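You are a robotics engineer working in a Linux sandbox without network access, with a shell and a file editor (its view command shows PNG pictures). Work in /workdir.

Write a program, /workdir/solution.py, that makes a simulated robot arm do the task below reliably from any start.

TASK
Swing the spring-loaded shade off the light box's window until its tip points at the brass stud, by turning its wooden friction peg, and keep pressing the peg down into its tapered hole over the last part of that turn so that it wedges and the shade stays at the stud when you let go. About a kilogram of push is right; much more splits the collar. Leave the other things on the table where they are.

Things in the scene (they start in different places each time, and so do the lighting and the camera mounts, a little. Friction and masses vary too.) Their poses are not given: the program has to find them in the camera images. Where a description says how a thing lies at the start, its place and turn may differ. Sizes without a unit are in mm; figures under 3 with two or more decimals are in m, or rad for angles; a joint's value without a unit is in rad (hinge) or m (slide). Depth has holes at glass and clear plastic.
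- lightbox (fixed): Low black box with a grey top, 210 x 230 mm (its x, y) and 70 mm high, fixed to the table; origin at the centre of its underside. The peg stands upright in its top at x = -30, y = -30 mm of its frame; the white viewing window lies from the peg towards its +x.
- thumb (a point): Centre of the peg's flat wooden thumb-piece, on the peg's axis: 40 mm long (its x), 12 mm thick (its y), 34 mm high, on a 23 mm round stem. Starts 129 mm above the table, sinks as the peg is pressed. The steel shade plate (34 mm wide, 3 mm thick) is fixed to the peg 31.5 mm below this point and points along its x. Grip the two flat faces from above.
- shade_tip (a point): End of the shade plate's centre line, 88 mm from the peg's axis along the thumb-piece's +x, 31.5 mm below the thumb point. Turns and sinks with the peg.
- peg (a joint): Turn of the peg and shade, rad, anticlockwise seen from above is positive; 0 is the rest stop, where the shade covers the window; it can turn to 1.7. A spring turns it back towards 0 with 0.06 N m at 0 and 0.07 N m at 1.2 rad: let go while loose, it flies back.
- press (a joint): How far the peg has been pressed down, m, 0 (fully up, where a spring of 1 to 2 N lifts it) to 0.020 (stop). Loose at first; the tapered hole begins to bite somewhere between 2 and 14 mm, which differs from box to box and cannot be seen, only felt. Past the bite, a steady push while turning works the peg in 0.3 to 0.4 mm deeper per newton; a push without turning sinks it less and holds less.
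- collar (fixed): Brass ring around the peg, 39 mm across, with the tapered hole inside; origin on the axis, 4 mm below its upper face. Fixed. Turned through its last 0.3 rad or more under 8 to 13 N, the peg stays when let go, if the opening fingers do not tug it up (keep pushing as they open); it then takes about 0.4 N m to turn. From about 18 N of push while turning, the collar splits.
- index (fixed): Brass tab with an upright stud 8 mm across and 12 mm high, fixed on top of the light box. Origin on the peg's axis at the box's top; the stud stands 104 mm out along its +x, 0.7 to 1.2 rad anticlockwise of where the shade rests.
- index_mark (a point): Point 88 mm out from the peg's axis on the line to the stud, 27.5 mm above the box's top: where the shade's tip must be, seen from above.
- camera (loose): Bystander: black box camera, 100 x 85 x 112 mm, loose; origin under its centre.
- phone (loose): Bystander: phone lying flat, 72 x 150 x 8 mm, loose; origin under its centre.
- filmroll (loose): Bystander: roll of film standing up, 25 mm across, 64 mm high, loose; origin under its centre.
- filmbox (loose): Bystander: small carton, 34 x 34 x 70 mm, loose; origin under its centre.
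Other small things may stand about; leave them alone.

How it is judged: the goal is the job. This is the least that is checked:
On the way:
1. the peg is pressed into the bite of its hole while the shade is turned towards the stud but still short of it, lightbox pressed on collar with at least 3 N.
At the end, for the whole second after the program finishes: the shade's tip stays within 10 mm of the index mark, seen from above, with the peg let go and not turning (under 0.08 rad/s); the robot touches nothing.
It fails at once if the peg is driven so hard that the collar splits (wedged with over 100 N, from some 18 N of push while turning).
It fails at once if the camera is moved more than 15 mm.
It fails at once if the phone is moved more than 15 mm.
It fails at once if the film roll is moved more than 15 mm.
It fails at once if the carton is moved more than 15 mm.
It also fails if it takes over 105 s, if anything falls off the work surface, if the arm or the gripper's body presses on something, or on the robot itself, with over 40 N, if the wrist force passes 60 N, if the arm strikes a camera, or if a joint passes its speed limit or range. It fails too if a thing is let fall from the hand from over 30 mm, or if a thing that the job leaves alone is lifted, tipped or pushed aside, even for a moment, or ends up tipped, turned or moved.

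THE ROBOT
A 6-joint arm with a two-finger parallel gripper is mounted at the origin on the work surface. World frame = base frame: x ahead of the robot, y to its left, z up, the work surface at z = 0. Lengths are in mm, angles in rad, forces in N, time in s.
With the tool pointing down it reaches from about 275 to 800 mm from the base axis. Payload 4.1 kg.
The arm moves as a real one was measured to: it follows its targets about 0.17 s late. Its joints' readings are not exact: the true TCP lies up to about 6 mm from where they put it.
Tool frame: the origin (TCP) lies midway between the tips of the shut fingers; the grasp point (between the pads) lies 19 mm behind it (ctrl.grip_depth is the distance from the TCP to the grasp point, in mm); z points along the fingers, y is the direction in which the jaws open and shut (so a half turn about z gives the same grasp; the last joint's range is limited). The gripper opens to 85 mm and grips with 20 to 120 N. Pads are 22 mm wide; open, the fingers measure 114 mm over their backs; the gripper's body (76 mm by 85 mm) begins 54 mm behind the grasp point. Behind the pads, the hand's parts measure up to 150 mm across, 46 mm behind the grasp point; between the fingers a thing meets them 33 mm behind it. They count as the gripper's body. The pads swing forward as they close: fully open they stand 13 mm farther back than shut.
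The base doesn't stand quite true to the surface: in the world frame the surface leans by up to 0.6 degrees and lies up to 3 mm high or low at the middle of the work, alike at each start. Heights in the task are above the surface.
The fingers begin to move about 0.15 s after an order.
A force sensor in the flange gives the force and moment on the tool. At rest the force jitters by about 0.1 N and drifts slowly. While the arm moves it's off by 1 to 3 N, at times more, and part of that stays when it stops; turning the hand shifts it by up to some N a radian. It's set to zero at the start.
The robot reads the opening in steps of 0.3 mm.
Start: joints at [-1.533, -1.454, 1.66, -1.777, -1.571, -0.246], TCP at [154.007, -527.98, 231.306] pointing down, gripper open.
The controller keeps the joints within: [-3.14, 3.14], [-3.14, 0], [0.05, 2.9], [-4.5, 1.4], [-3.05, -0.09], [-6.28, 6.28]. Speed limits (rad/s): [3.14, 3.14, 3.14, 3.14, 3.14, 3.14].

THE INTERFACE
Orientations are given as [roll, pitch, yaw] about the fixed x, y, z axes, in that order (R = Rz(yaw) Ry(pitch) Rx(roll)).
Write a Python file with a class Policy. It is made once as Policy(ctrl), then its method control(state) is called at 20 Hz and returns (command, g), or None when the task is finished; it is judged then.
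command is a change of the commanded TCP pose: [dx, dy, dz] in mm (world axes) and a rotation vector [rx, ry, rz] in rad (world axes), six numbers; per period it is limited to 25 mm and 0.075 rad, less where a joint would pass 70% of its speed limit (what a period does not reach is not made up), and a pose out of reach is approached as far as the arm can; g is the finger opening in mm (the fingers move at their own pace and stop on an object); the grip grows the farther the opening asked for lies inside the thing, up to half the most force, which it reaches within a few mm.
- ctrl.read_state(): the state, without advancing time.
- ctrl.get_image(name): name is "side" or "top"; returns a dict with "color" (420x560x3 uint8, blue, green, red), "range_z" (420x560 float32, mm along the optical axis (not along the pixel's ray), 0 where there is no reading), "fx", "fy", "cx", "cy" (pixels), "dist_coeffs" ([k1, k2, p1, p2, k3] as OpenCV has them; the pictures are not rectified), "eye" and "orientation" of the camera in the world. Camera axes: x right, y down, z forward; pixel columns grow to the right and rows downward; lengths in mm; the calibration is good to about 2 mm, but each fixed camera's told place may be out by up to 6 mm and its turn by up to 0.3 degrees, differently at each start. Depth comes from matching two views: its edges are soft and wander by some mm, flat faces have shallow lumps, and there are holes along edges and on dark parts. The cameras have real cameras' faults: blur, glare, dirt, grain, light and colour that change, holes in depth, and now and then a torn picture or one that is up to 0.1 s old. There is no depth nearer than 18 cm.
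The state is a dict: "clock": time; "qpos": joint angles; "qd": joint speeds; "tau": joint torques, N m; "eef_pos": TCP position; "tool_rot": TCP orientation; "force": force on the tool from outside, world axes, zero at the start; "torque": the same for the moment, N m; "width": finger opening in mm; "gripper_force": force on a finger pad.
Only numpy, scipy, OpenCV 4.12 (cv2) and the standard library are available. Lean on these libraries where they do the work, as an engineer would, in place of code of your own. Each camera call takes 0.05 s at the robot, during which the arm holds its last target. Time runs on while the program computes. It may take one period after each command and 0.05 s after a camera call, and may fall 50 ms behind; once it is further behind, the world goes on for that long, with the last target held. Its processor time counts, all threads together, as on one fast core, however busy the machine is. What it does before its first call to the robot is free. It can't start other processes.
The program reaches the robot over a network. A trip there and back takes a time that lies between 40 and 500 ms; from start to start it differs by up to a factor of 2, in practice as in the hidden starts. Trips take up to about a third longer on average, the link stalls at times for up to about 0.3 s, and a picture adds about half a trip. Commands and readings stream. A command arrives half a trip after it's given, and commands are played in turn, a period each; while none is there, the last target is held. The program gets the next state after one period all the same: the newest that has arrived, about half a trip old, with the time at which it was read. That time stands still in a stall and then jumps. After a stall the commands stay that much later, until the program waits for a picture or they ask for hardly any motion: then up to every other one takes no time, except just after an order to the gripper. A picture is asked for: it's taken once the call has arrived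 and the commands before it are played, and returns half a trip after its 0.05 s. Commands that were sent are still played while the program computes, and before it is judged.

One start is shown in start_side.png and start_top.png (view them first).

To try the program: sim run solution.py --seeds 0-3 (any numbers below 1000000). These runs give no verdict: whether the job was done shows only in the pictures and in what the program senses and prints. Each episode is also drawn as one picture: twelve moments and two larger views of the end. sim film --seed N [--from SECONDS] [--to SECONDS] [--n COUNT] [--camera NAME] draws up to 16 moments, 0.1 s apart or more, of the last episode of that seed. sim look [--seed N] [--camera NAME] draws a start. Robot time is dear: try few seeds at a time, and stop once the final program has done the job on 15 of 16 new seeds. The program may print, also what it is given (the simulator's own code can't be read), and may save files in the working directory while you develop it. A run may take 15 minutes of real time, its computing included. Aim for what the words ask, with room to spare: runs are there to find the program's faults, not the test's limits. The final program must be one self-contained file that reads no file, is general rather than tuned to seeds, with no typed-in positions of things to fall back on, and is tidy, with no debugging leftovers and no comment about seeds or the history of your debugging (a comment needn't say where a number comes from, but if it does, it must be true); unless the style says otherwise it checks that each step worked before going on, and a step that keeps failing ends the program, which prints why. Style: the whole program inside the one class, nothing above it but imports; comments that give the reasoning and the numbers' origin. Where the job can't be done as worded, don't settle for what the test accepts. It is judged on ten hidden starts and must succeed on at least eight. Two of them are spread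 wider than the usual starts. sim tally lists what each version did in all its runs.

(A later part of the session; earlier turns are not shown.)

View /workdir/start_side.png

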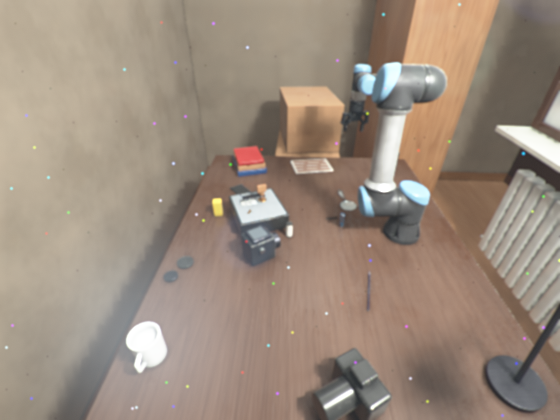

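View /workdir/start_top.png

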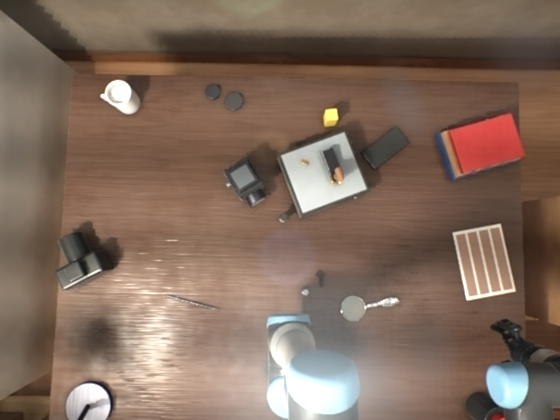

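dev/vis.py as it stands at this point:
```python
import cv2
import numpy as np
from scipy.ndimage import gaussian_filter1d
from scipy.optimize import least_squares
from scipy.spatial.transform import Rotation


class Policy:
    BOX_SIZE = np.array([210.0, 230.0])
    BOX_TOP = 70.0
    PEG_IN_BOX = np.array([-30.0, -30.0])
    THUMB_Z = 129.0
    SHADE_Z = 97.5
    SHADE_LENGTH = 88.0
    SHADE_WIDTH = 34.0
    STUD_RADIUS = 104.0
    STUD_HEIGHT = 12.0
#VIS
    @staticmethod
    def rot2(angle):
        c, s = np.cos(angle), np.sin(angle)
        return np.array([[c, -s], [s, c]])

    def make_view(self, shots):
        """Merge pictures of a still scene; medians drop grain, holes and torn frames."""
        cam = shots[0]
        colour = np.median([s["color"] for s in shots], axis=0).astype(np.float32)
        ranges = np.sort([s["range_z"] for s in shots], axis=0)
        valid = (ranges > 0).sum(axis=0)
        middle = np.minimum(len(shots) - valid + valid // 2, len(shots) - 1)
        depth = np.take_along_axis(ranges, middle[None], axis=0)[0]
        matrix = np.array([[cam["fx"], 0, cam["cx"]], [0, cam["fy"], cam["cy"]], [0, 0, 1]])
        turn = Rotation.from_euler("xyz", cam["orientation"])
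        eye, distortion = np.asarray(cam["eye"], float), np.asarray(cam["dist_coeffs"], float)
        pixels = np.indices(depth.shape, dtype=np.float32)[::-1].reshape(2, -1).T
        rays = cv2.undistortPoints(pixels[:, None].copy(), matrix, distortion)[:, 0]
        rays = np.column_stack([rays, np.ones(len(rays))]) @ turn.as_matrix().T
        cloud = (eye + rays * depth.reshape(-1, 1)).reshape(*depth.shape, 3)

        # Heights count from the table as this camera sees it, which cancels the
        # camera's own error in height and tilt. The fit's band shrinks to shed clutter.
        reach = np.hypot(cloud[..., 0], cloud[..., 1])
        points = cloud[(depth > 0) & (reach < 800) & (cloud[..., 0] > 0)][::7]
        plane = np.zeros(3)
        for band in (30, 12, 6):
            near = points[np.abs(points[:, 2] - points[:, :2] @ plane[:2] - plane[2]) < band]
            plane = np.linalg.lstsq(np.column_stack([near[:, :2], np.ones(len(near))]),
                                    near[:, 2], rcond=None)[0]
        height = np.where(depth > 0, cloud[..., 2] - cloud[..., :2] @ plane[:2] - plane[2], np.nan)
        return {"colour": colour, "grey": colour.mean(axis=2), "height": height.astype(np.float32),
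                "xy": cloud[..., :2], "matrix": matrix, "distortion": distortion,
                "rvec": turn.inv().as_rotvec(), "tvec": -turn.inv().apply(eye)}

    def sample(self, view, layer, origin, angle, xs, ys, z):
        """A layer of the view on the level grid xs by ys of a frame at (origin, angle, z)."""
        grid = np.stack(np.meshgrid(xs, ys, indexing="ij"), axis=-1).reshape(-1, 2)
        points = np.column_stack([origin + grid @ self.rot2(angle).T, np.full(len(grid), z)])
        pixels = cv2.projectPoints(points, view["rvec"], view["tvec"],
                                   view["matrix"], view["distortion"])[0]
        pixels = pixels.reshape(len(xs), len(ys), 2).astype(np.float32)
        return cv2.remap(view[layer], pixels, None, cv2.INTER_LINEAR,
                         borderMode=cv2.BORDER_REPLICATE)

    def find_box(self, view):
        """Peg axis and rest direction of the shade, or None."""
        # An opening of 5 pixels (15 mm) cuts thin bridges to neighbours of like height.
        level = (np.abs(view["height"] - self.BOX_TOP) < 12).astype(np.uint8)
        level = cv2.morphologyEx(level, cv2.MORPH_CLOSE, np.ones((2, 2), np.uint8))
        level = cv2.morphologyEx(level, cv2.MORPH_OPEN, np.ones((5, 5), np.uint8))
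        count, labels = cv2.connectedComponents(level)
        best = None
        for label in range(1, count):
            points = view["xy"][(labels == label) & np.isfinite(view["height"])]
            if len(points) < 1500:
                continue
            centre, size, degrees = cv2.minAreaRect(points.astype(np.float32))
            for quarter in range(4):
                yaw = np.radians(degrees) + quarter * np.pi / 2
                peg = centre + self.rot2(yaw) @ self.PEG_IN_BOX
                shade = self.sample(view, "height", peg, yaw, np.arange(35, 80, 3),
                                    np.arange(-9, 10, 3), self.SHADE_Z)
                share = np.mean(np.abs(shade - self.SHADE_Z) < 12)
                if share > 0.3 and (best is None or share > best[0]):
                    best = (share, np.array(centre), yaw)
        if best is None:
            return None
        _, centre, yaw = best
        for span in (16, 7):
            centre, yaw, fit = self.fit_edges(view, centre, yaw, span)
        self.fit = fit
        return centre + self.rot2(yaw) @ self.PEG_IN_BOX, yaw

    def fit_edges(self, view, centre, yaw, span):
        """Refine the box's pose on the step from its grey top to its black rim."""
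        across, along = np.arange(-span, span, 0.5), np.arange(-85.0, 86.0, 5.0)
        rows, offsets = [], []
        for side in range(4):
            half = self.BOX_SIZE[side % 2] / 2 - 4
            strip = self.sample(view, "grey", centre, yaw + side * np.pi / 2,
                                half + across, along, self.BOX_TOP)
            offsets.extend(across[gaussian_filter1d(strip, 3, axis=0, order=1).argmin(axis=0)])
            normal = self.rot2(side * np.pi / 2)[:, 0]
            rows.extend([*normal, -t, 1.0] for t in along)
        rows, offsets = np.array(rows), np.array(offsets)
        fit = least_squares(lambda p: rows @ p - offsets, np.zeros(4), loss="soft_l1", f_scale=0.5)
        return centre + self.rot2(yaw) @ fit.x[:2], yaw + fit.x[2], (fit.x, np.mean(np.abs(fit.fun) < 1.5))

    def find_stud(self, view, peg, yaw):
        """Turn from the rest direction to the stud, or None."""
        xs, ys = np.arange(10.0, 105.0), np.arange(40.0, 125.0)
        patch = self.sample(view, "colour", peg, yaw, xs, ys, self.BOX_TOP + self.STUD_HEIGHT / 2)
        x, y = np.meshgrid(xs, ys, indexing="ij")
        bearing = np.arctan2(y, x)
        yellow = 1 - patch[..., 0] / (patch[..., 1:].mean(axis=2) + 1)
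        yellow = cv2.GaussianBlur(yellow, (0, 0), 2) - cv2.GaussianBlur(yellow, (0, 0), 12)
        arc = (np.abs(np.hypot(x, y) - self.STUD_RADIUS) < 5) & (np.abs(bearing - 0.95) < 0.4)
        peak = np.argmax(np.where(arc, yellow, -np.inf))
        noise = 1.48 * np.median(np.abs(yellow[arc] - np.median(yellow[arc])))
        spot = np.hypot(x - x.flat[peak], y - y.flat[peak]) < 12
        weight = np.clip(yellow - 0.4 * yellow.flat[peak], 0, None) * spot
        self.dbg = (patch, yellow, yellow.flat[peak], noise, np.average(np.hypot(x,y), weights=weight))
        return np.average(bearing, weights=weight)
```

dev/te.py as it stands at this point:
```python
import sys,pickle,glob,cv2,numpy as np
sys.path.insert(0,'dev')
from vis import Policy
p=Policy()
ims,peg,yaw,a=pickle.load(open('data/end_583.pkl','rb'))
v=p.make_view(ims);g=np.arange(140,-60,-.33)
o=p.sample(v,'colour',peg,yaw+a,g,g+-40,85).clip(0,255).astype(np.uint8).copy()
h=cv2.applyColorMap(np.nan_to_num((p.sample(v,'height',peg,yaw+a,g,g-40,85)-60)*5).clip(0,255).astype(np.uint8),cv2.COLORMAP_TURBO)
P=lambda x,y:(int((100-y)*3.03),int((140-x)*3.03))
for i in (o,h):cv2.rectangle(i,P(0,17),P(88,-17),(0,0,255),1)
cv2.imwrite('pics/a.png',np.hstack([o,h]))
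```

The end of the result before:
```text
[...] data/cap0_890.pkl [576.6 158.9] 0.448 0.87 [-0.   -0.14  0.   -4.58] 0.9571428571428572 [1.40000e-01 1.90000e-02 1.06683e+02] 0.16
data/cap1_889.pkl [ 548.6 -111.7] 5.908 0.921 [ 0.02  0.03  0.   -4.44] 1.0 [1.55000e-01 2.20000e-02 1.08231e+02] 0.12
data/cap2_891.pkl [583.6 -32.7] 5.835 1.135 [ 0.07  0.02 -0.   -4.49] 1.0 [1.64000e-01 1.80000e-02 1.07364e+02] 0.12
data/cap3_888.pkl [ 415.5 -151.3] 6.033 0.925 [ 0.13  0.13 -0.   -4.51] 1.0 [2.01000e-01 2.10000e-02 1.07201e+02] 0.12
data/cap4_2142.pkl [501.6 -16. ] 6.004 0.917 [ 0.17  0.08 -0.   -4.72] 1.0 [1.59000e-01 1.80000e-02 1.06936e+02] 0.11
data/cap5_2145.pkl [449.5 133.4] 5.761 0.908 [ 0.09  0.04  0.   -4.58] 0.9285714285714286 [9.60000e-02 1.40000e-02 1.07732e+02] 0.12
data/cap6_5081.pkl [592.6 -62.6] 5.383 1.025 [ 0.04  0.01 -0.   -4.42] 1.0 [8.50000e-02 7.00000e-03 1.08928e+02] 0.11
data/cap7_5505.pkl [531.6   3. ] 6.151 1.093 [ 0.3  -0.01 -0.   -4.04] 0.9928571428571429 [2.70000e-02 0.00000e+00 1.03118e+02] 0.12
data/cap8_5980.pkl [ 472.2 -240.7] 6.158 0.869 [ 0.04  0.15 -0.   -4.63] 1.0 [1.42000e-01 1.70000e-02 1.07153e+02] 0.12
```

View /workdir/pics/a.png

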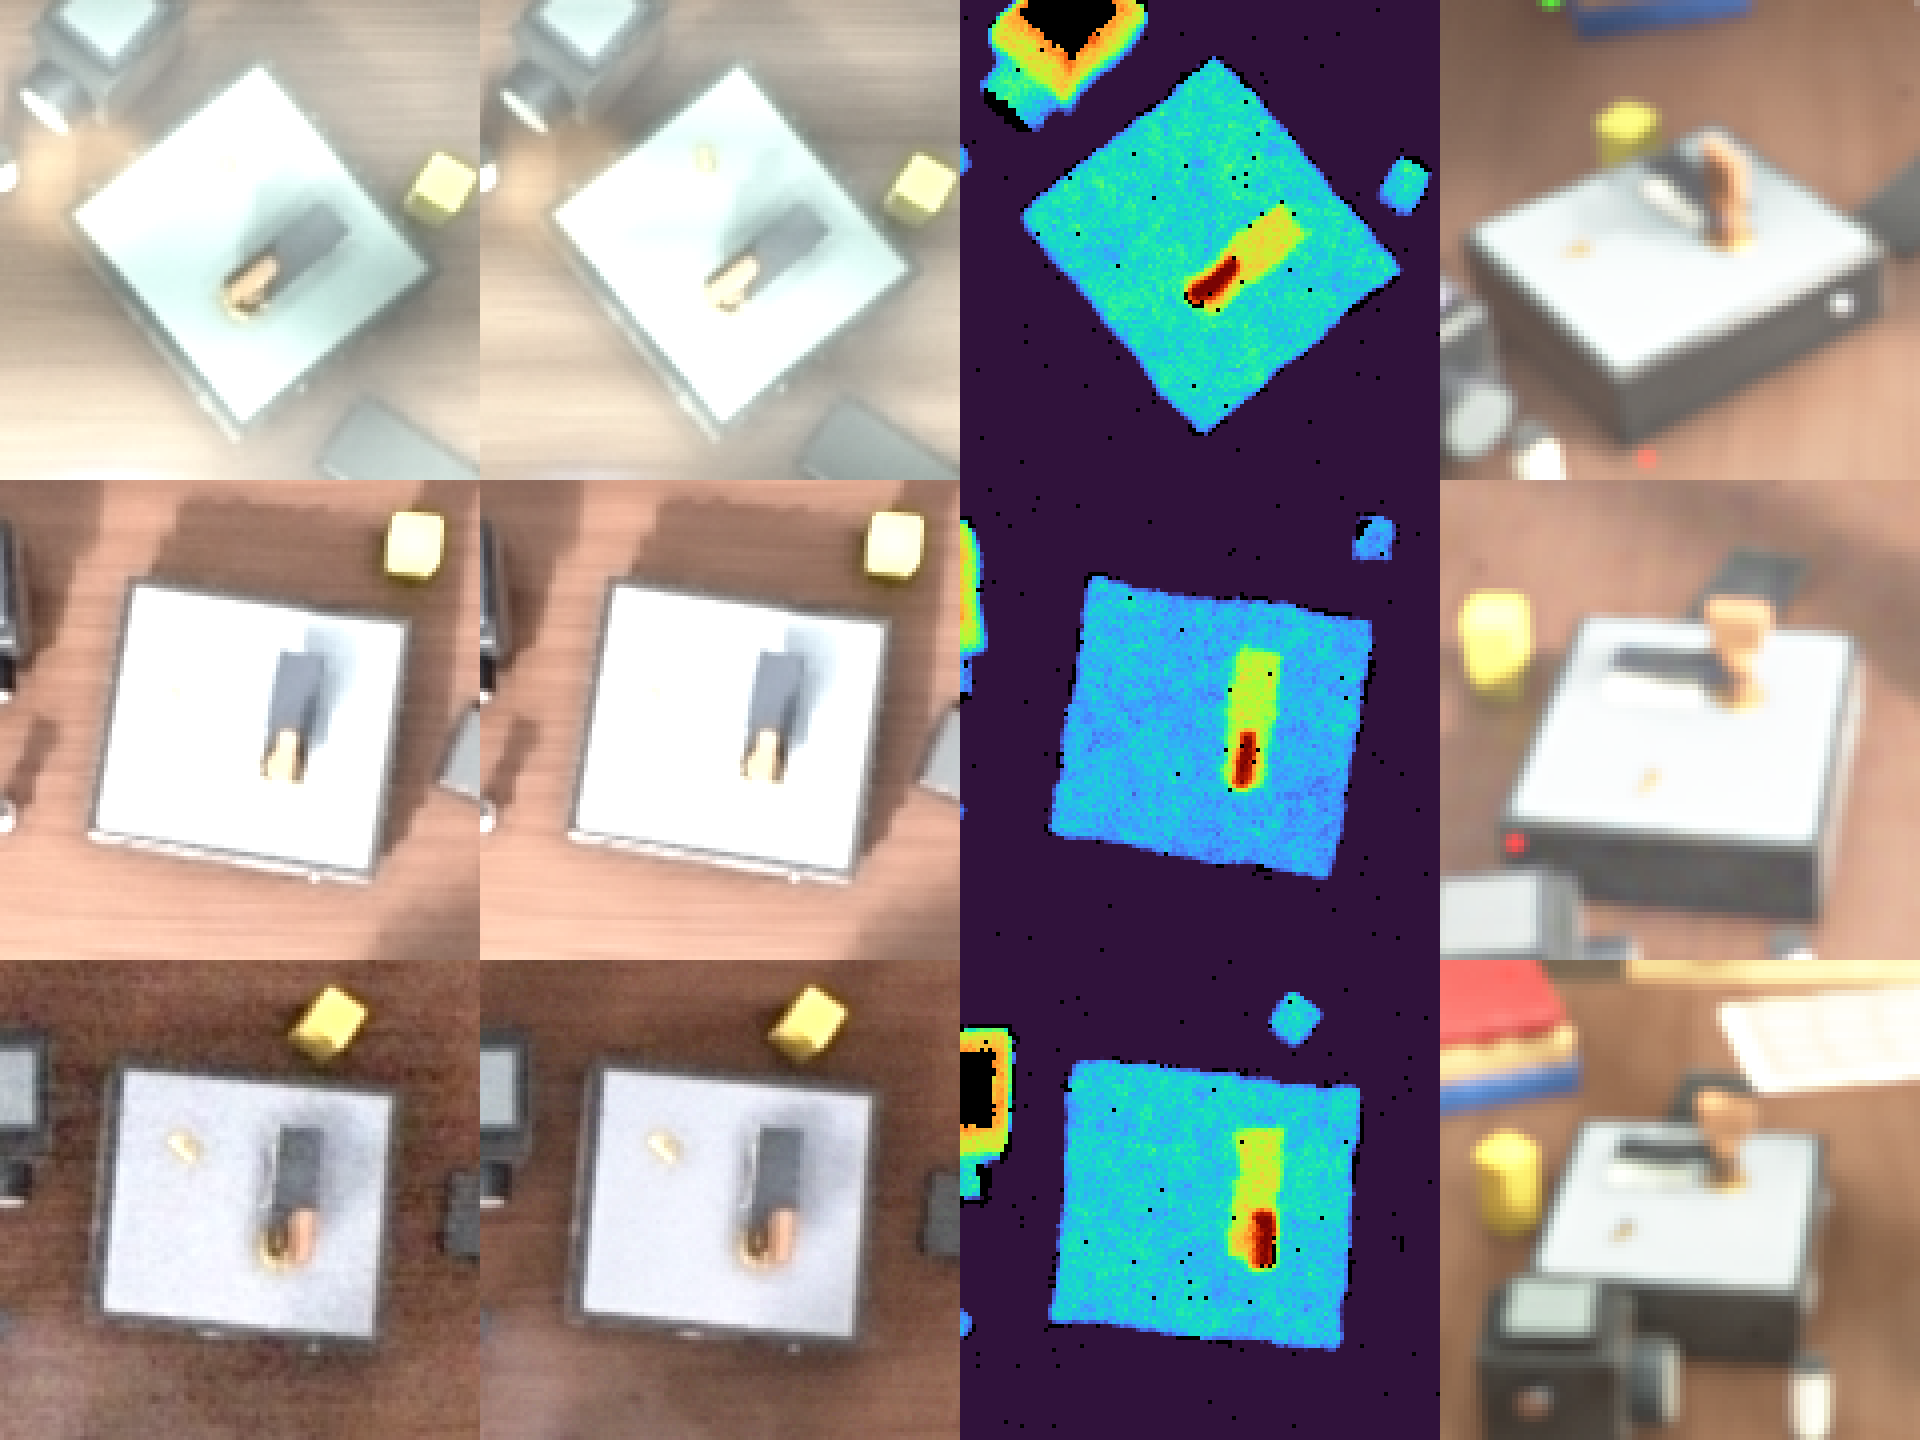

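```bash
cd /workdir; cat > dev/ts.py <<'E'
import sys,pickle,glob,time,cv2,numpy as np
sys.path.insert(0,'dev')
from vis import Policy
p=Policy();out=[]
for f in sorted(glob.glob('data/cap*')):
    st,ims=pickle.load(open(f,'rb'))
    v=p.make_view(ims['top']);peg,yaw=p.find_box(v);r=[]
    for h in (4,8,12):
        p.STUD_HEIGHT=h;r.append(p.find_stud(v,peg,yaw))
    s=p.make_view(ims['side']);c0=c=peg-p.rot2(yaw)@p.PEG_IN_BOX;y=yaw
    for span in (28,10): c,y,fit=p.fit_edges(s,c,y,span)
    pg=c+p.rot2(y)@p.PEG_IN_BOX;q=[]
    for h in (4,8,12):
        p.STUD_HEIGHT=h;q.append(p.find_stud(s,pg,y));
        if h==8:d=p.dbg
    print(f[5:9],np.round(r,3),np.round(np.array(q)-r[1],3),(c-c0).round(1),round(y-yaw,3),fit[0][3].round(1),round(fit[1],2),np.round(d[2:],3))
    out.append(np.vstack([cv2.resize(d[0].astype(np.uint8),None,fx=2.5,fy=2.5),cv2.resize(cv2.applyColorMap((d[1]/d[2]*200+50).clip(0,255).astype(np.uint8),cv2.COLORMAP_TURBO),None,fx=2.5,fy=2.5)]))
cv2.imwrite('pics/a.png',np.hstack(out))
E
python3 dev/ts.py
```

View /workdir/pics/a.png

```text
cap0 [0.865 0.868 0.87 ] [0.    0.007 0.014] [ 4.2 -7.7] -0.001 -4.8 0.86 [2.52000e-01 1.90000e-02 1.08689e+02]
cap1 [0.915 0.918 0.921] [-0.033 -0.007  0.019] [-1.2  0.5] -0.004 -2.3 0.58 [1.75000e-01 1.90000e-02 1.06347e+02]
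cap2 [1.129 1.132 1.135] [-0.033 -0.012  0.009] [-7.7  7.8] 0.005 -4.0 0.74 [2.28000e-01 2.90000e-02 1.06038e+02]
cap3 [0.919 0.922 0.925] [-0.006  0.015  0.035] [ 3.6 13.5] -0.011 -4.9 0.64 [2.21000e-01 3.10000e-02 1.06791e+02]
cap4 [0.913 0.915 0.917] [-0.007  0.013  0.03 ] [5.7 8.8] -0.001 -5.1 0.8 [1.99000e-01 2.30000e-02 1.07494e+02]
cap5 [0.91  0.909 0.908] [-0.022 -0.002  0.018] [1.3 2. ] -0.0 -0.6 0.64 [1.12000e-01 7.00000e-03 1.04409e+02]
cap6 [1.02  1.023 1.025] [-0.082 -0.058 -0.034] [7.3 5.2] -0.019 -2.3 0.29 [1.74000e-01 1.50000e-02 1.11354e+02]
cap7 [1.089 1.091 1.093] [0.05  0.064 0.078] [-0.3 10.6] -0.003 -3.3 0.54 [1.31000e-01 9.00000e-03 1.05842e+02]
cap8 [0.86  0.864 0.869] [0.026 0.047 0.067] [1.1 4.4] -0.034 -3.5 0.49 [1.28000e-01 1.30000e-02 1.08618e+02]
```

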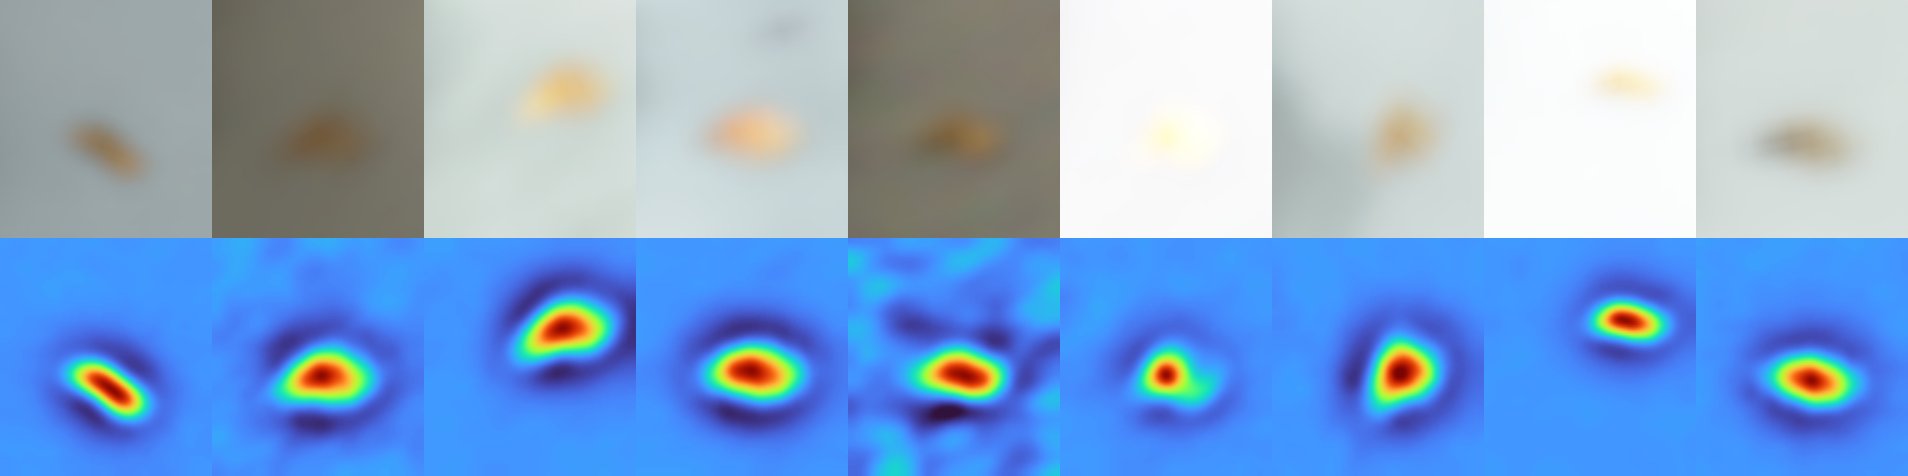

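```bash
cd /workdir; cat > dev/ts2.py <<'E'
import sys,pickle,glob,time,cv2,numpy as np
sys.path.insert(0,'dev')
from vis import Policy
p=Policy();out=[]
for f in sorted(glob.glob('data/cap*')):
    st,ims=pickle.load(open(f,'rb'))
    v=p.make_view(ims['top']);peg,yaw=p.find_box(v);a=p.find_stud(v,peg,yaw)
    s=p.make_view(ims['side']);c0=c=peg-p.rot2(yaw)@p.PEG_IN_BOX;y=yaw
    for span in (28,10): c,y,fit=p.fit_edges(s,c,y,span)
    g=np.arange(150,-150,-.66667)
    o=p.sample(s,'colour',c,y,g,g,70).astype(np.uint8).copy()
    P=lambda x,y:(int((150-y)*1.5),int((150-x)*1.5))
    cv2.rectangle(o,P(96.5,106.5),P(-96.5,-106.5),(0,0,255));cv2.circle(o,P(-30,-30),29,(0,0,255));cv2.circle(o,P(-30+104*np.cos(a),-30+104*np.sin(a)),6,(0,0,255))
    out.append(o)
cv2.imwrite('pics/a.png',np.vstack([np.hstack(out[k:k+3]) for k in (0,3,6)]))
E
python3 dev/ts2.py
```

View /workdir/pics/a.png

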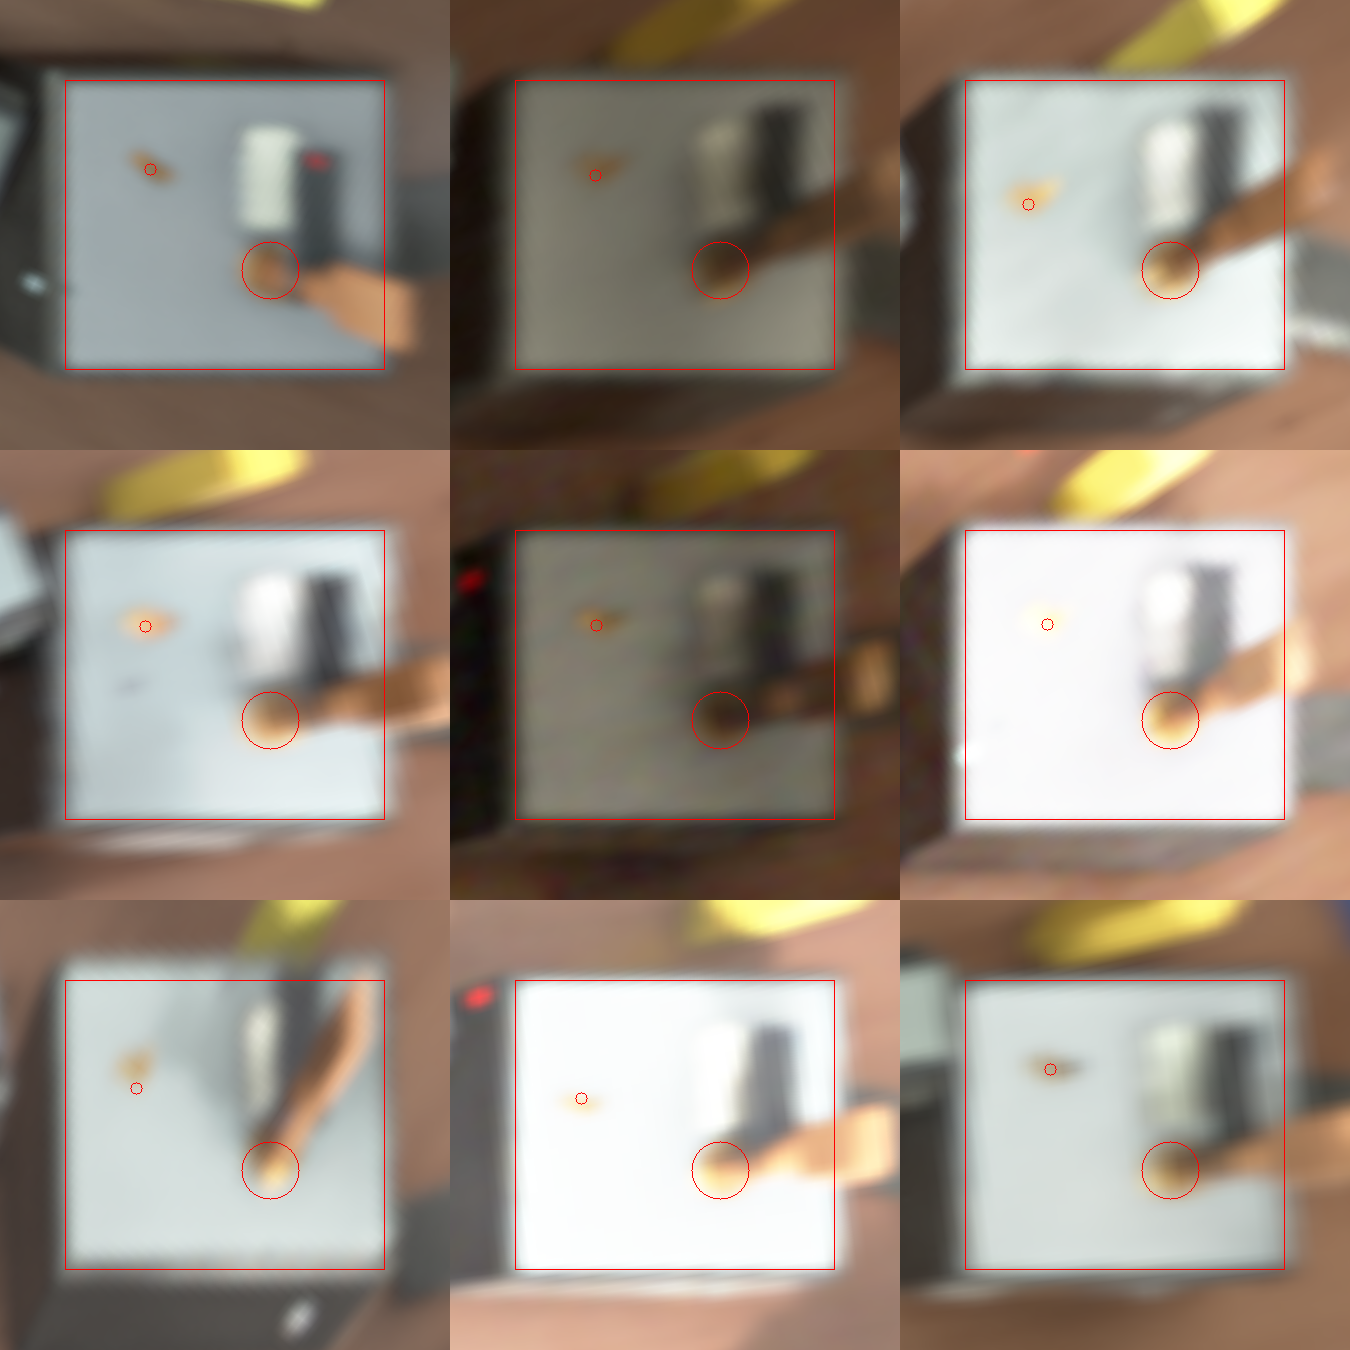

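```bash
cd /workdir; cat > solution.py <<'E'
from collections import deque

import cv2
import numpy as np
from scipy.ndimage import gaussian_filter1d
from scipy.optimize import least_squares
from scipy.spatial.transform import Rotation


class Policy:
    """Turn the light box's shade to its stud and wedge the peg there.

    The cameras give the peg, the shade's rest direction and the stud. Directions are good to
    about 0.01 rad, but camera and arm may disagree on place by over 10 mm, so the peg's axis
    is found by touch. The last part of the turn is made under a regulated push; then the arm
    withdraws and the top camera checks that the shade has stayed.

    Each step is a generator that sets the target (pos, yaw, opening) and yields once a period.
    Units are mm, rad, N and s; moments are in N m.
    """

    class Failure(Exception):
        """A step did not work; the message says why."""

    PERIOD = 0.05

    # Sizes from the task description.
    BOX_SIZE = (210.0, 230.0)
    BOX_TOP = 70.0
    PEG_IN_BOX = np.array([-30.0, -30.0])
    THUMB_THICKNESS = 12.0
    SHADE_Z = 97.5
    SHADE_LENGTH = 88.0
    SHADE_WIDTH = 34.0
    STUD_RADIUS = 104.0
    PEG_TRAVEL = 20.0
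    TIME_LIMIT = 105.0

    RIM = 8.5               # black border round the box's grey top, measured in pictures
    BRASS_Z = 74.0          # the yellow spot is part flat tab (70), part stud (up to 82)
    TIP_TOLERANCE = 6.0     # 10 mm is allowed; the rest is left for the camera's error

    # The thumb-piece spans z = 112 to 146. Fingertips at 124 stay off the stem and still hold
    # 13 mm of it when the arm and the table are out by their worst, 6 + 3 mm.
    GRIP_Z = 124.0
    HOVER_Z = 180.0
    OPEN = 56.0             # clears the thumb-piece by 22 mm a side
    SHUT = 4.0              # 8 mm inside it, which gives the full 60 N grip

    PUSH = 10.5             # middle of the 8 to 13 N that wedge the peg
    PUSH_BAND = (8.5, 13.0)  # the turn waits while the push is outside this
    PUSH_LIMIT = 16.0       # the collar splits from about 18 N
    PRESSED_TURN = 0.5      # at least 0.3 rad is needed; the stud is at least 0.7 rad round

    # Arm and fingers together give way at about 5 N/mm (measured), and a command shows in
    # the readings about 0.7 s later. These gains, in mm/s per N, keep gain x stiffness x delay
    # near 0.5, where such a loop settles with little overshoot.
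    SIDE_GAIN = 0.12
    PUSH_GAIN = 0.15
    LEVER = 0.27            # m from force sensor to pads, measured as moment over force

    def __init__(self, ctrl):
        self.ctrl = ctrl
        self.states = deque(maxlen=10)
        self.steps = self.run()
        self.pos = self.yaw = None
        self.opening = self.OPEN
        self.force_zero, self.moment_zero = np.zeros(3), np.zeros(3)
        self.axis_in_hand = np.zeros(2)     # peg's axis from the TCP, in the hand's level frame

    def control(self, state):
        self.states.append(state)
        if self.pos is None:
            self.pos, self.yaw = np.array(state["eef_pos"], float), float(state["tool_rot"][2])
        pos, yaw = self.pos.copy(), self.yaw
        try:
            next(self.steps)
        except StopIteration:
            return None
        return np.array([*(self.pos - pos), 0.0, 0.0, self.yaw - yaw]), self.opening

    # ---------------------------------------------------------------- the job

    def run(self):
        home = self.pos.copy()
        try:
            peg, rest, stud = self.survey()
        except self.Failure as failure:
            print(f"Giving up: {failure}.")
            return

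        # Of the two equal grasps, take the one nearer to the hand's present turn.
        hand_rest = rest + np.pi * np.round((self.yaw - rest) / np.pi)
        axis, angle, sunk = peg, 0.0, 0.0
        for _ in range(3):
            began = self.state["clock"]
            try:
                yield from self.reach(axis, hand_rest + angle, self.GRIP_Z - sunk, home[2])
                yield from self.grip()
                axis = self.pos[:2].copy()
                yield from self.turn_loosely(hand_rest + stud - self.PRESSED_TURN)
                axis = self.axis()
                yield from self.press_and_turn(hand_rest + stud)
            except self.Failure as failure:
                print(f"Step failed: {failure}.")
            try:
                yield from self.withdraw(home)
                angle, sunk = self.inspect(peg, rest)
            except self.Failure as failure:
                print(f"Giving up: {failure}.")
                return
            miss = abs(angle - stud) * self.SHADE_LENGTH
            print(f"The shade's tip rests {miss:.1f} mm from the mark, {sunk:.0f} mm down.")
            if miss < self.TIP_TOLERANCE:
                print("Done.")
                return
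            # A further try is only begun if there is about as much time left as one takes.
            if self.state["clock"] + max(self.state["clock"] - began, 45) > self.TIME_LIMIT:
                break
        print("Giving up: the shade does not stay at the stud, and tries or time have run out.")

    def reach(self, axis, yaw, grip_z, travel_z):
        """Bring the open fingers down on either side of the thumb-piece."""
        yield from self.move([*axis, travel_z], yaw)
        yield from self.move([*axis, self.HOVER_Z], yaw)
        yield from self.settle()
        self.tare()
        while self.pos[2] > grip_z:
            # 10 N is well above the sensor's error in motion.
            if self.push(2) > 10:
                raise self.Failure("the fingers met something on the way down")
            if self.link_alive():
                self.pos[2] = max(grip_z, self.pos[2] - 25 * self.PERIOD)
            yield
        yield from self.settle()
        self.tare()

    def grip(self):
        """Close slowly until one pad touches, centre the hand on the thumb-piece, and grip."""
        while self.state["gripper_force"] < 0.6:
            if self.state["width"] < self.THUMB_THICKNESS - 4:
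                raise self.Failure("there is no thumb-piece between the fingers")
            if self.link_alive():
                self.opening = max(self.SHUT, self.opening - 8 * self.PERIOD)
            yield
        # The opening at first touch gives the size of the offset, the force its side.
        touch = max(self.state["width"], self.THUMB_THICKNESS)
        self.opening = touch
        across = self.rot2(self.yaw)[:, 1]
        yield from self.wait(0.2)
        offset = np.sign(self.side_force() @ across) * (touch - self.THUMB_THICKNESS) / 2
        yield from self.move(self.pos + [*(offset * across), 0], self.yaw)
        self.axis_in_hand = np.zeros(2)
        while self.opening > self.SHUT:
            self.opening = max(self.SHUT, self.opening - 12 * self.PERIOD)
            yield
        yield from self.relax(1.5)
        width, force = self.state["width"], self.state["gripper_force"]
        if abs(width - self.THUMB_THICKNESS) > 3 or force < 30:
            raise self.Failure(f"bad grip, {width:.1f} mm wide with {force:.0f} N")

    def turn_loosely(self, goal):
        """Turn to where the push begins, finding the peg's axis on the way.

        The grip centres the hand across the thumb-piece but not along it. A hand that is r
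        off the axis and gives way to the peg is carried r times the turn sideways, so a slow
        first 0.2 rad reveals r.
        """
        start, start_yaw = self.pos[:2].copy(), self.yaw
        probe = np.clip(goal - self.yaw, -0.2, 0.2)
        if abs(probe) > 0.1:
            yield from self.turn(self.yaw + probe, 0.1)
            yield from self.relax(2.0)
            carried = (self.pos[:2] - start) @ self.rot2(start_yaw + probe / 2)[:, 1]
            self.axis_in_hand = np.array([-carried / probe, 0.0])
        yield from self.turn(goal, 0.25)

    def press_and_turn(self, goal):
        """Press the peg into the bite of its hole, then finish the turn under that push."""
        floor = self.pos[2] - self.PEG_TRAVEL - 2
        deadline = self.state["clock"] + 20
        while self.push() < self.PUSH_BAND[0]:
            if self.pos[2] < floor or self.state["clock"] > deadline:
                raise self.Failure("the peg's hole does not bite")
            yield from self.comply(pressing=True)
        deadline = self.state["clock"] + 20
        while self.yaw < goal:
            if self.pos[2] < floor or self.state["clock"] > deadline:
                raise self.Failure("the push cannot be held during the turn")
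            in_band = self.PUSH_BAND[0] < self.push() < self.PUSH_BAND[1]
            step = min(0.08 * self.PERIOD, goal - self.yaw) if in_band else 0.0
            yield from self.comply(step, pressing=True)
        for _ in range(round(1.0 / self.PERIOD)):
            yield from self.comply(pressing=True)

    def withdraw(self, home):
        """Let go and return to the start, from where the arm hides nothing from the cameras."""
        # The target stays where it is, about 2 mm below the loaded pads, so the push lasts
        # until they slip and their backward swing cannot tug the peg up.
        while self.opening < self.THUMB_THICKNESS + 8:
            self.opening += 12 * self.PERIOD
            yield
        self.opening = self.OPEN
        deadline = self.state["clock"] + 4
        while self.state["width"] < self.OPEN - 15:
            if self.state["clock"] > deadline:
                raise self.Failure("the fingers do not open")
            yield
        yield from self.move([*self.pos[:2], home[2]], self.yaw)
        yield from self.move(home, self.yaw)

    # ---------------------------------------------------------------- motion and touch

    @property
    def state(self):
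        return self.states[-1]

    @staticmethod
    def rot2(angle):
        c, s = np.cos(angle), np.sin(angle)
        return np.array([[c, -s], [s, c]])

    def axis(self):
        return self.pos[:2] + self.rot2(self.yaw) @ self.axis_in_hand

    def link_alive(self):
        """False in a stall, when steps taken on an old reading would only pile up."""
        return self.state["clock"] > self.states[-3]["clock"]

    def reading(self, key, count):
        return np.mean([state[key] for state in list(self.states)[-count:]], axis=0)

    def tare(self):
        self.force_zero, self.moment_zero = self.reading("force", 8), self.reading("torque", 8)

    def push(self, count=4):
        return (self.reading("force", count) - self.force_zero)[2]

    def side_force(self):
        """Level force on the pads, from the moment.

        Turning the hand shifts the level force reading by some 8 N/rad (measured), but the
        moment only by what 1 N/rad at the pads would give. The upright force hardly shifts.
        """
        moment = self.reading("torque", 2) - self.moment_zero
        return np.array([-moment[1], moment[0]]) / self.LEVER

    def wait(self, seconds):
        for _ in range(round(seconds / self.PERIOD)):
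            yield

    def move(self, pos, yaw):
        """Ease to a pose along an arc round the base, which keeps the hand within reach."""
        def polar(p):
            return np.array([np.hypot(p[0], p[1]), np.arctan2(p[1], p[0]), p[2]])

        start, end, start_yaw = polar(self.pos), polar(pos), self.yaw
        change = end - start
        length = np.linalg.norm(change * [1, max(start[0], end[0]), 1])
        # A mean 240 mm/s peaks at 19 mm a period, 0.6 rad/s at 0.047 rad: inside the limits.
        count = int(np.ceil(max(0.6, length / 240, abs(yaw - start_yaw) / 0.6) / self.PERIOD))
        for share in (1 - np.cos(np.pi * np.arange(1, count + 1) / count)) / 2:
            radius, bearing, z = start + share * change
            self.pos = np.array([radius * np.cos(bearing), radius * np.sin(bearing), z])
            self.yaw = start_yaw + share * (yaw - start_yaw)
            yield

    def settle(self):
        """Wait for the arm to arrive, and then long enough for a quiet force reading."""
        deadline = self.state["clock"] + 4
        while (np.linalg.norm(self.state["eef_pos"] - self.pos) > 0.5
               or abs(np.sin((self.state["tool_rot"][2] - self.yaw) / 2)) > 0.003):
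            if self.state["clock"] > deadline:
                raise self.Failure("the arm does not reach its target")
            yield
        yield from self.wait(0.5)

    def comply(self, turn=0.0, pressing=False):
        """One period: turn about the peg's axis, give way sideways, and regulate the push."""
        side, push = self.side_force(), self.push()
        if np.linalg.norm(side) > 30 or push > self.PUSH_LIMIT:
            raise self.Failure(f"too much force, {np.linalg.norm(side):.0f} N sideways "
                               f"and {push:.0f} N down")
        if self.link_alive():
            axis = self.axis() + self.SIDE_GAIN * side * self.PERIOD
            self.yaw += turn
            self.pos[:2] = axis - self.rot2(self.yaw) @ self.axis_in_hand
            if pressing:
                self.pos[2] -= self.PUSH_GAIN * (self.PUSH - push) * self.PERIOD
        yield

    def relax(self, seconds):
        for _ in range(round(seconds / self.PERIOD)):
            yield from self.comply()

    def turn(self, goal, rate):
        limit = rate * self.PERIOD
        while abs(goal - self.yaw) > 1e-6:
            yield from self.comply(np.clip(goal - self.yaw, -limit, limit))

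    # ---------------------------------------------------------------- vision

    def survey(self):
        """The peg's place, the shade's rest direction, and the turn from there to the stud."""
        for _ in range(3):
            top = self.look("top", 4)
            box = self.find_box(top)
            if box is None:
                problem = "the light box is not to be seen"
                continue
            centre, rest = box
            peg = centre + self.rot2(rest) @ self.PEG_IN_BOX
            sightings = [self.find_stud(top, peg, rest)]
            # In ordinary light the contrast is 0.1 to 0.2. Glare can bleach the stud from
            # above; the side camera, though coarser, then has an equal say.
            if sightings[0][1] < 0.05:
                side = self.look("side", 3)
                sightings.append(self.find_stud(side, peg + self.side_shift(side, centre, rest), rest))
            turns = [turn for turn, contrast in sightings if contrast > 0.015]
            if turns and np.ptp(turns) < 0.12:
                return peg, rest, float(np.mean(turns))
            problem = "the stud cannot be made out"
        raise self.Failure(problem)

    def inspect(self, peg, rest):
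        """The shade's turn from its rest, and how far it has sunk."""
        for _ in range(3):
            shade = self.find_shade(self.look("top", 3), peg, rest)
            if shade is not None:
                return shade
        raise self.Failure("the shade is not to be seen")

    def look(self, camera, count):
        """Merge pictures of the still scene; medians drop grain, holes and torn frames."""
        shots = [self.ctrl.get_image(camera) for _ in range(count)]
        colour = np.median([shot["color"] for shot in shots], axis=0).astype(np.float32)
        ranges = np.sort([shot["range_z"] for shot in shots], axis=0)
        holes = (ranges == 0).sum(axis=0)
        middle = np.minimum((count + holes) // 2, count - 1)
        depth = np.take_along_axis(ranges, middle[None], axis=0)[0]

        shot = shots[0]
        matrix = np.array([[shot["fx"], 0, shot["cx"]], [0, shot["fy"], shot["cy"]], [0, 0, 1]])
        eye, distortion = np.asarray(shot["eye"], float), np.asarray(shot["dist_coeffs"], float)
        turn = Rotation.from_euler("xyz", shot["orientation"])
        pixels = np.indices(depth.shape, dtype=np.float32)[::-1].reshape(2, -1).T
        rays = cv2.undistortPoints(pixels[:, None].copy(), matrix, distortion)[:, 0]
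        rays = np.column_stack([rays, np.ones(len(rays))]) @ turn.as_matrix().T
        cloud = (eye + rays * depth.reshape(-1, 1)).reshape(*depth.shape, 3)

        # Heights count from the table as this camera sees it, which cancels the camera's own
        # error in height and tilt. The fit's band narrows to shed what stands on the table.
        in_reach = (np.hypot(cloud[..., 0], cloud[..., 1]) < 800) & (cloud[..., 0] > 0)
        points = cloud[in_reach & (depth > 0)][::7]
        terms = np.column_stack([points[:, :2], np.ones(len(points))])
        plane = np.zeros(3)
        for band in (30, 12, 6):
            near = np.abs(points[:, 2] - terms @ plane) < band
            plane = np.linalg.lstsq(terms[near], points[near, 2], rcond=None)[0]
        height = np.where(depth > 0, cloud[..., 2] - cloud[..., :2] @ plane[:2] - plane[2], np.nan)
        return {"colour": colour, "grey": colour.mean(axis=2), "height": height.astype(np.float32),
                "xy": cloud[..., :2], "matrix": matrix, "distortion": distortion,
                "rvec": turn.inv().as_rotvec(), "tvec": -turn.inv().apply(eye)}

    def sample(self, view, layer, origin, angle, xs, ys, z):
        """A layer of the view on the grid xs by ys of the level frame at (origin, angle, z)."""
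        grid = np.stack(np.meshgrid(xs, ys, indexing="ij"), axis=-1).reshape(-1, 2)
        points = np.column_stack([origin + grid @ self.rot2(angle).T, np.full(len(grid), z)])
        pixels = cv2.projectPoints(points, view["rvec"], view["tvec"],
                                   view["matrix"], view["distortion"])[0]
        pixels = pixels.reshape(len(xs), len(ys), 2).astype(np.float32)
        return cv2.remap(view[layer], pixels, None, cv2.INTER_LINEAR,
                         borderMode=cv2.BORDER_REPLICATE)

    def find_box(self, view):
        """Centre and direction of the light box, or None.

        It is the large patch at the box's height that has the shade standing over it, and
        the shade tells which of the four ways round it lies.
        """
        level = (np.abs(view["height"] - self.BOX_TOP) < 12).astype(np.uint8)
        # Fill pinholes, then cut bridges under 5 pixels (15 mm) to neighbours of like height.
        level = cv2.morphologyEx(level, cv2.MORPH_CLOSE, np.ones((3, 3), np.uint8))
        level = cv2.morphologyEx(level, cv2.MORPH_OPEN, np.ones((5, 5), np.uint8))
        count, labels = cv2.connectedComponents(level)
        candidates = []
        for label in range(1, count):
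            points = view["xy"][(labels == label) & np.isfinite(view["height"])]
            if len(points) < 2000:      # the whole top covers about 5000 pixels
                continue
            centre, _, degrees = cv2.minAreaRect(points.astype(np.float32))
            for yaw in np.radians(degrees) + np.arange(4) * np.pi / 2:
                peg = centre + self.rot2(yaw) @ self.PEG_IN_BOX
                heights = self.sample(view, "height", peg, yaw, np.arange(35, 80, 3),
                                      np.arange(-9, 10, 3), self.SHADE_Z)
                candidates.append((np.mean(np.abs(heights - self.SHADE_Z) < 12), centre, yaw))
        if not candidates:
            return None
        share, centre, yaw = max(candidates, key=lambda candidate: candidate[0])
        if share < 0.3:
            return None

        # Edges in depth wander by some mm, so the pose is refined on those in the picture.
        # The unknowns are two shifts, a turn, and a growth that takes up blur and scale.
        along = np.arange(-85.0, 86.0, 5.0)
        terms = np.array([[*self.rot2(side * np.pi / 2)[:, 0], -place, 1.0]
                          for side in range(4) for place in along])
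        for span in (20, 7):
            offsets = self.edge_offsets(view, centre, yaw, along, span, blur=1.5).ravel()
            fit = least_squares(lambda change: terms @ change - offsets, np.zeros(4),
                                loss="soft_l1", f_scale=0.5)
            centre, yaw = centre + self.rot2(yaw) @ fit.x[:2], yaw + fit.x[2]
        return (centre, yaw) if np.mean(np.abs(fit.fun) < 2) > 0.6 else None

    def edge_offsets(self, view, centre, yaw, along, span, blur):
        """For places along each of the box's sides: how far out the grey top's edge is seen."""
        step = 0.5
        across = np.arange(-span, span, step)
        offsets = []
        for side in range(4):
            half = self.BOX_SIZE[side % 2] / 2 - self.RIM
            strip = self.sample(view, "grey", centre, yaw + side * np.pi / 2,
                                half + across, along, self.BOX_TOP)
            slope = gaussian_filter1d(strip, blur / step, axis=0, order=1)
            offsets.append(across[slope.argmin(axis=0)])
        return np.array(offsets)

    def side_shift(self, view, centre, yaw):
        """How far from the top camera's box the side camera sees it.

        From there the rim shines and widens the top; comparing opposite sides cancels that.
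        """
        offsets = self.edge_offsets(view, centre, yaw, np.arange(-85.0, 86.0, 5.0), 35, blur=4)
        offsets = np.median(offsets, axis=1)
        return self.rot2(yaw) @ (offsets[:2] - offsets[2:]) / 2

    def find_stud(self, view, peg, rest):
        """Turn from the rest direction to the yellowest spot on the stud's arc; its contrast."""
        xs, ys = np.arange(10.0, 105.0), np.arange(40.0, 125.0)
        patch = self.sample(view, "colour", peg, rest, xs, ys, self.BRASS_Z)
        # Brass lacks blue. Taking off the surroundings removes the colour of the light.
        yellow = 1 - patch[..., 0] / (patch[..., 1:].mean(axis=2) + 1)
        yellow = cv2.GaussianBlur(yellow, (0, 0), 2) - cv2.GaussianBlur(yellow, (0, 0), 12)
        x, y = np.meshgrid(xs, ys, indexing="ij")
        bearing = np.arctan2(y, x)
        # The stud is 0.7 to 1.2 rad round; the search goes 0.15 rad beyond either end.
        arc = (np.abs(np.hypot(x, y) - self.STUD_RADIUS) < 6) & (np.abs(bearing - 0.95) < 0.4)
        peak = np.argmax(np.where(arc, yellow, -np.inf))
        contrast = yellow.flat[peak]
        spot = (np.hypot(x - x.flat[peak], y - y.flat[peak]) < 12) & (yellow >= contrast / 2)
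        if contrast <= 0:
            return bearing.flat[peak], 0.0
        return np.average(bearing[spot], weights=yellow[spot]), contrast

    def find_shade(self, view, peg, rest):
        """Turn and sinking of the shade, or None: roughly by its height, finely by its edges."""
        along = np.arange(45.0, 84.0, 3.0)

        def rise(angle):
            heights = self.sample(view, "height", peg, rest + angle, along,
                                  np.arange(-15.0, 16.0, 3.0), self.SHADE_Z - self.PEG_TRAVEL / 2)
            return np.nan_to_num(heights - self.BOX_TOP)

        rough = max(np.arange(-0.1, 1.7, 0.025), key=lambda angle: rise(angle).mean())
        z = self.BOX_TOP + np.median(rise(rough)[:, 2:-2])
        if z < self.SHADE_Z - self.PEG_TRAVEL - 2:
            return None

        def edge_strength(angle):
            half = self.SHADE_WIDTH / 2
            grey = self.sample(view, "grey", peg, rest + angle, along,
                               [-half - 2, -half + 2, half - 2, half + 2], z).mean(axis=0)
            return abs(grey[0] - grey[1]) + abs(grey[3] - grey[2])

        angle = max(rough + np.arange(-0.08, 0.081, 0.004), key=edge_strength)
        return angle, float(np.clip(self.SHADE_Z - z, 0, self.PEG_TRAVEL))
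E
cat > dev/tv2.py <<'E'
import sys,pickle,glob,time,cv2,numpy as np
sys.path.insert(0,'.')
from solution import Policy
class C:
    def __init__(s,ims): s.ims=ims;s.k=0
    def get_image(s,n): s.k+=1;return s.ims[n][s.k%len(s.ims[n])]
for f in sorted(glob.glob('data/cap*')):
    st,ims=pickle.load(open(f,'rb'));p=Policy(C(ims));t=time.time()
    peg,rest,stud=p.survey();t=time.time()-t
    top=p.look('top',4);c,_=p.find_box(top);s=p.look('side',len(ims['side']));sh=p.side_shift(s,c,rest)
    a,b=p.find_stud(top,peg,rest),p.find_stud(s,peg+sh,rest)
    print(f[5:9],peg.round(1),round(rest,3),round(stud,3),np.round(a,3),np.round(b,3),'diff %.3f'%(b[0]-a[0]),sh.round(1),np.round(p.inspect(peg,rest),3),round(t,2))
ims,peg,yaw,a=pickle.load(open('data/end_583.pkl','rb'));print(Policy(C({'top':ims})).inspect(peg,yaw),a)
E
python3 dev/tv2.py
```

```text
cap0 [576.6 159. ] 0.448 0.868 [0.868 0.14 ] [0.875 0.254] diff 0.007 [ 4.4 -7.3] [-0.049  0.   ] 0.21
cap1 [ 548.4 -111.6] 5.907 0.916 [0.916 0.155] [0.911 0.175] diff -0.005 [-1.3 -0. ] [0.008 0.   ] 0.2
cap2 [583.6 -32.7] 5.836 1.132 [1.132 0.165] [1.119 0.229] diff -0.013 [-8.1  8. ] [0.001 0.   ] 0.25
cap3 [ 415.5 -151. ] 6.032 0.922 [0.922 0.201] [0.934 0.221] diff 0.012 [ 3.2 12.6] [0.003 0.   ] 0.23
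cap4 [501.5 -16.1] 6.005 0.914 [0.914 0.158] [0.928 0.2  ] diff 0.014 [5.6 8.6] [-0.008  0.   ] 0.16
cap5 [449.4 133.4] 5.761 0.91 [0.91  0.096] [0.903 0.111] diff -0.007 [1.2 2.5] [-0.004  0.   ] 0.2
cap6 [592.5 -62.5] 5.383 1.023 [1.019 0.059] [0.974 0.186] diff -0.046 [9.1 3. ] [0.008 0.   ] 0.18
cap7 [531.6   3. ] 6.152 1.126 [1.092 0.029] [1.163 0.131] diff 0.072 [0.2 9.3] [-0.016  0.   ] 0.37
cap8 [ 472.3 -240. ] 6.155 0.862 [0.861 0.143] [0.898 0.128] diff 0.037 [1.1 2.9] [-0.018  0.   ] 0.15
(np.float64(1.1249999999999996), 12.699806213378906) 1.134221079668801
```

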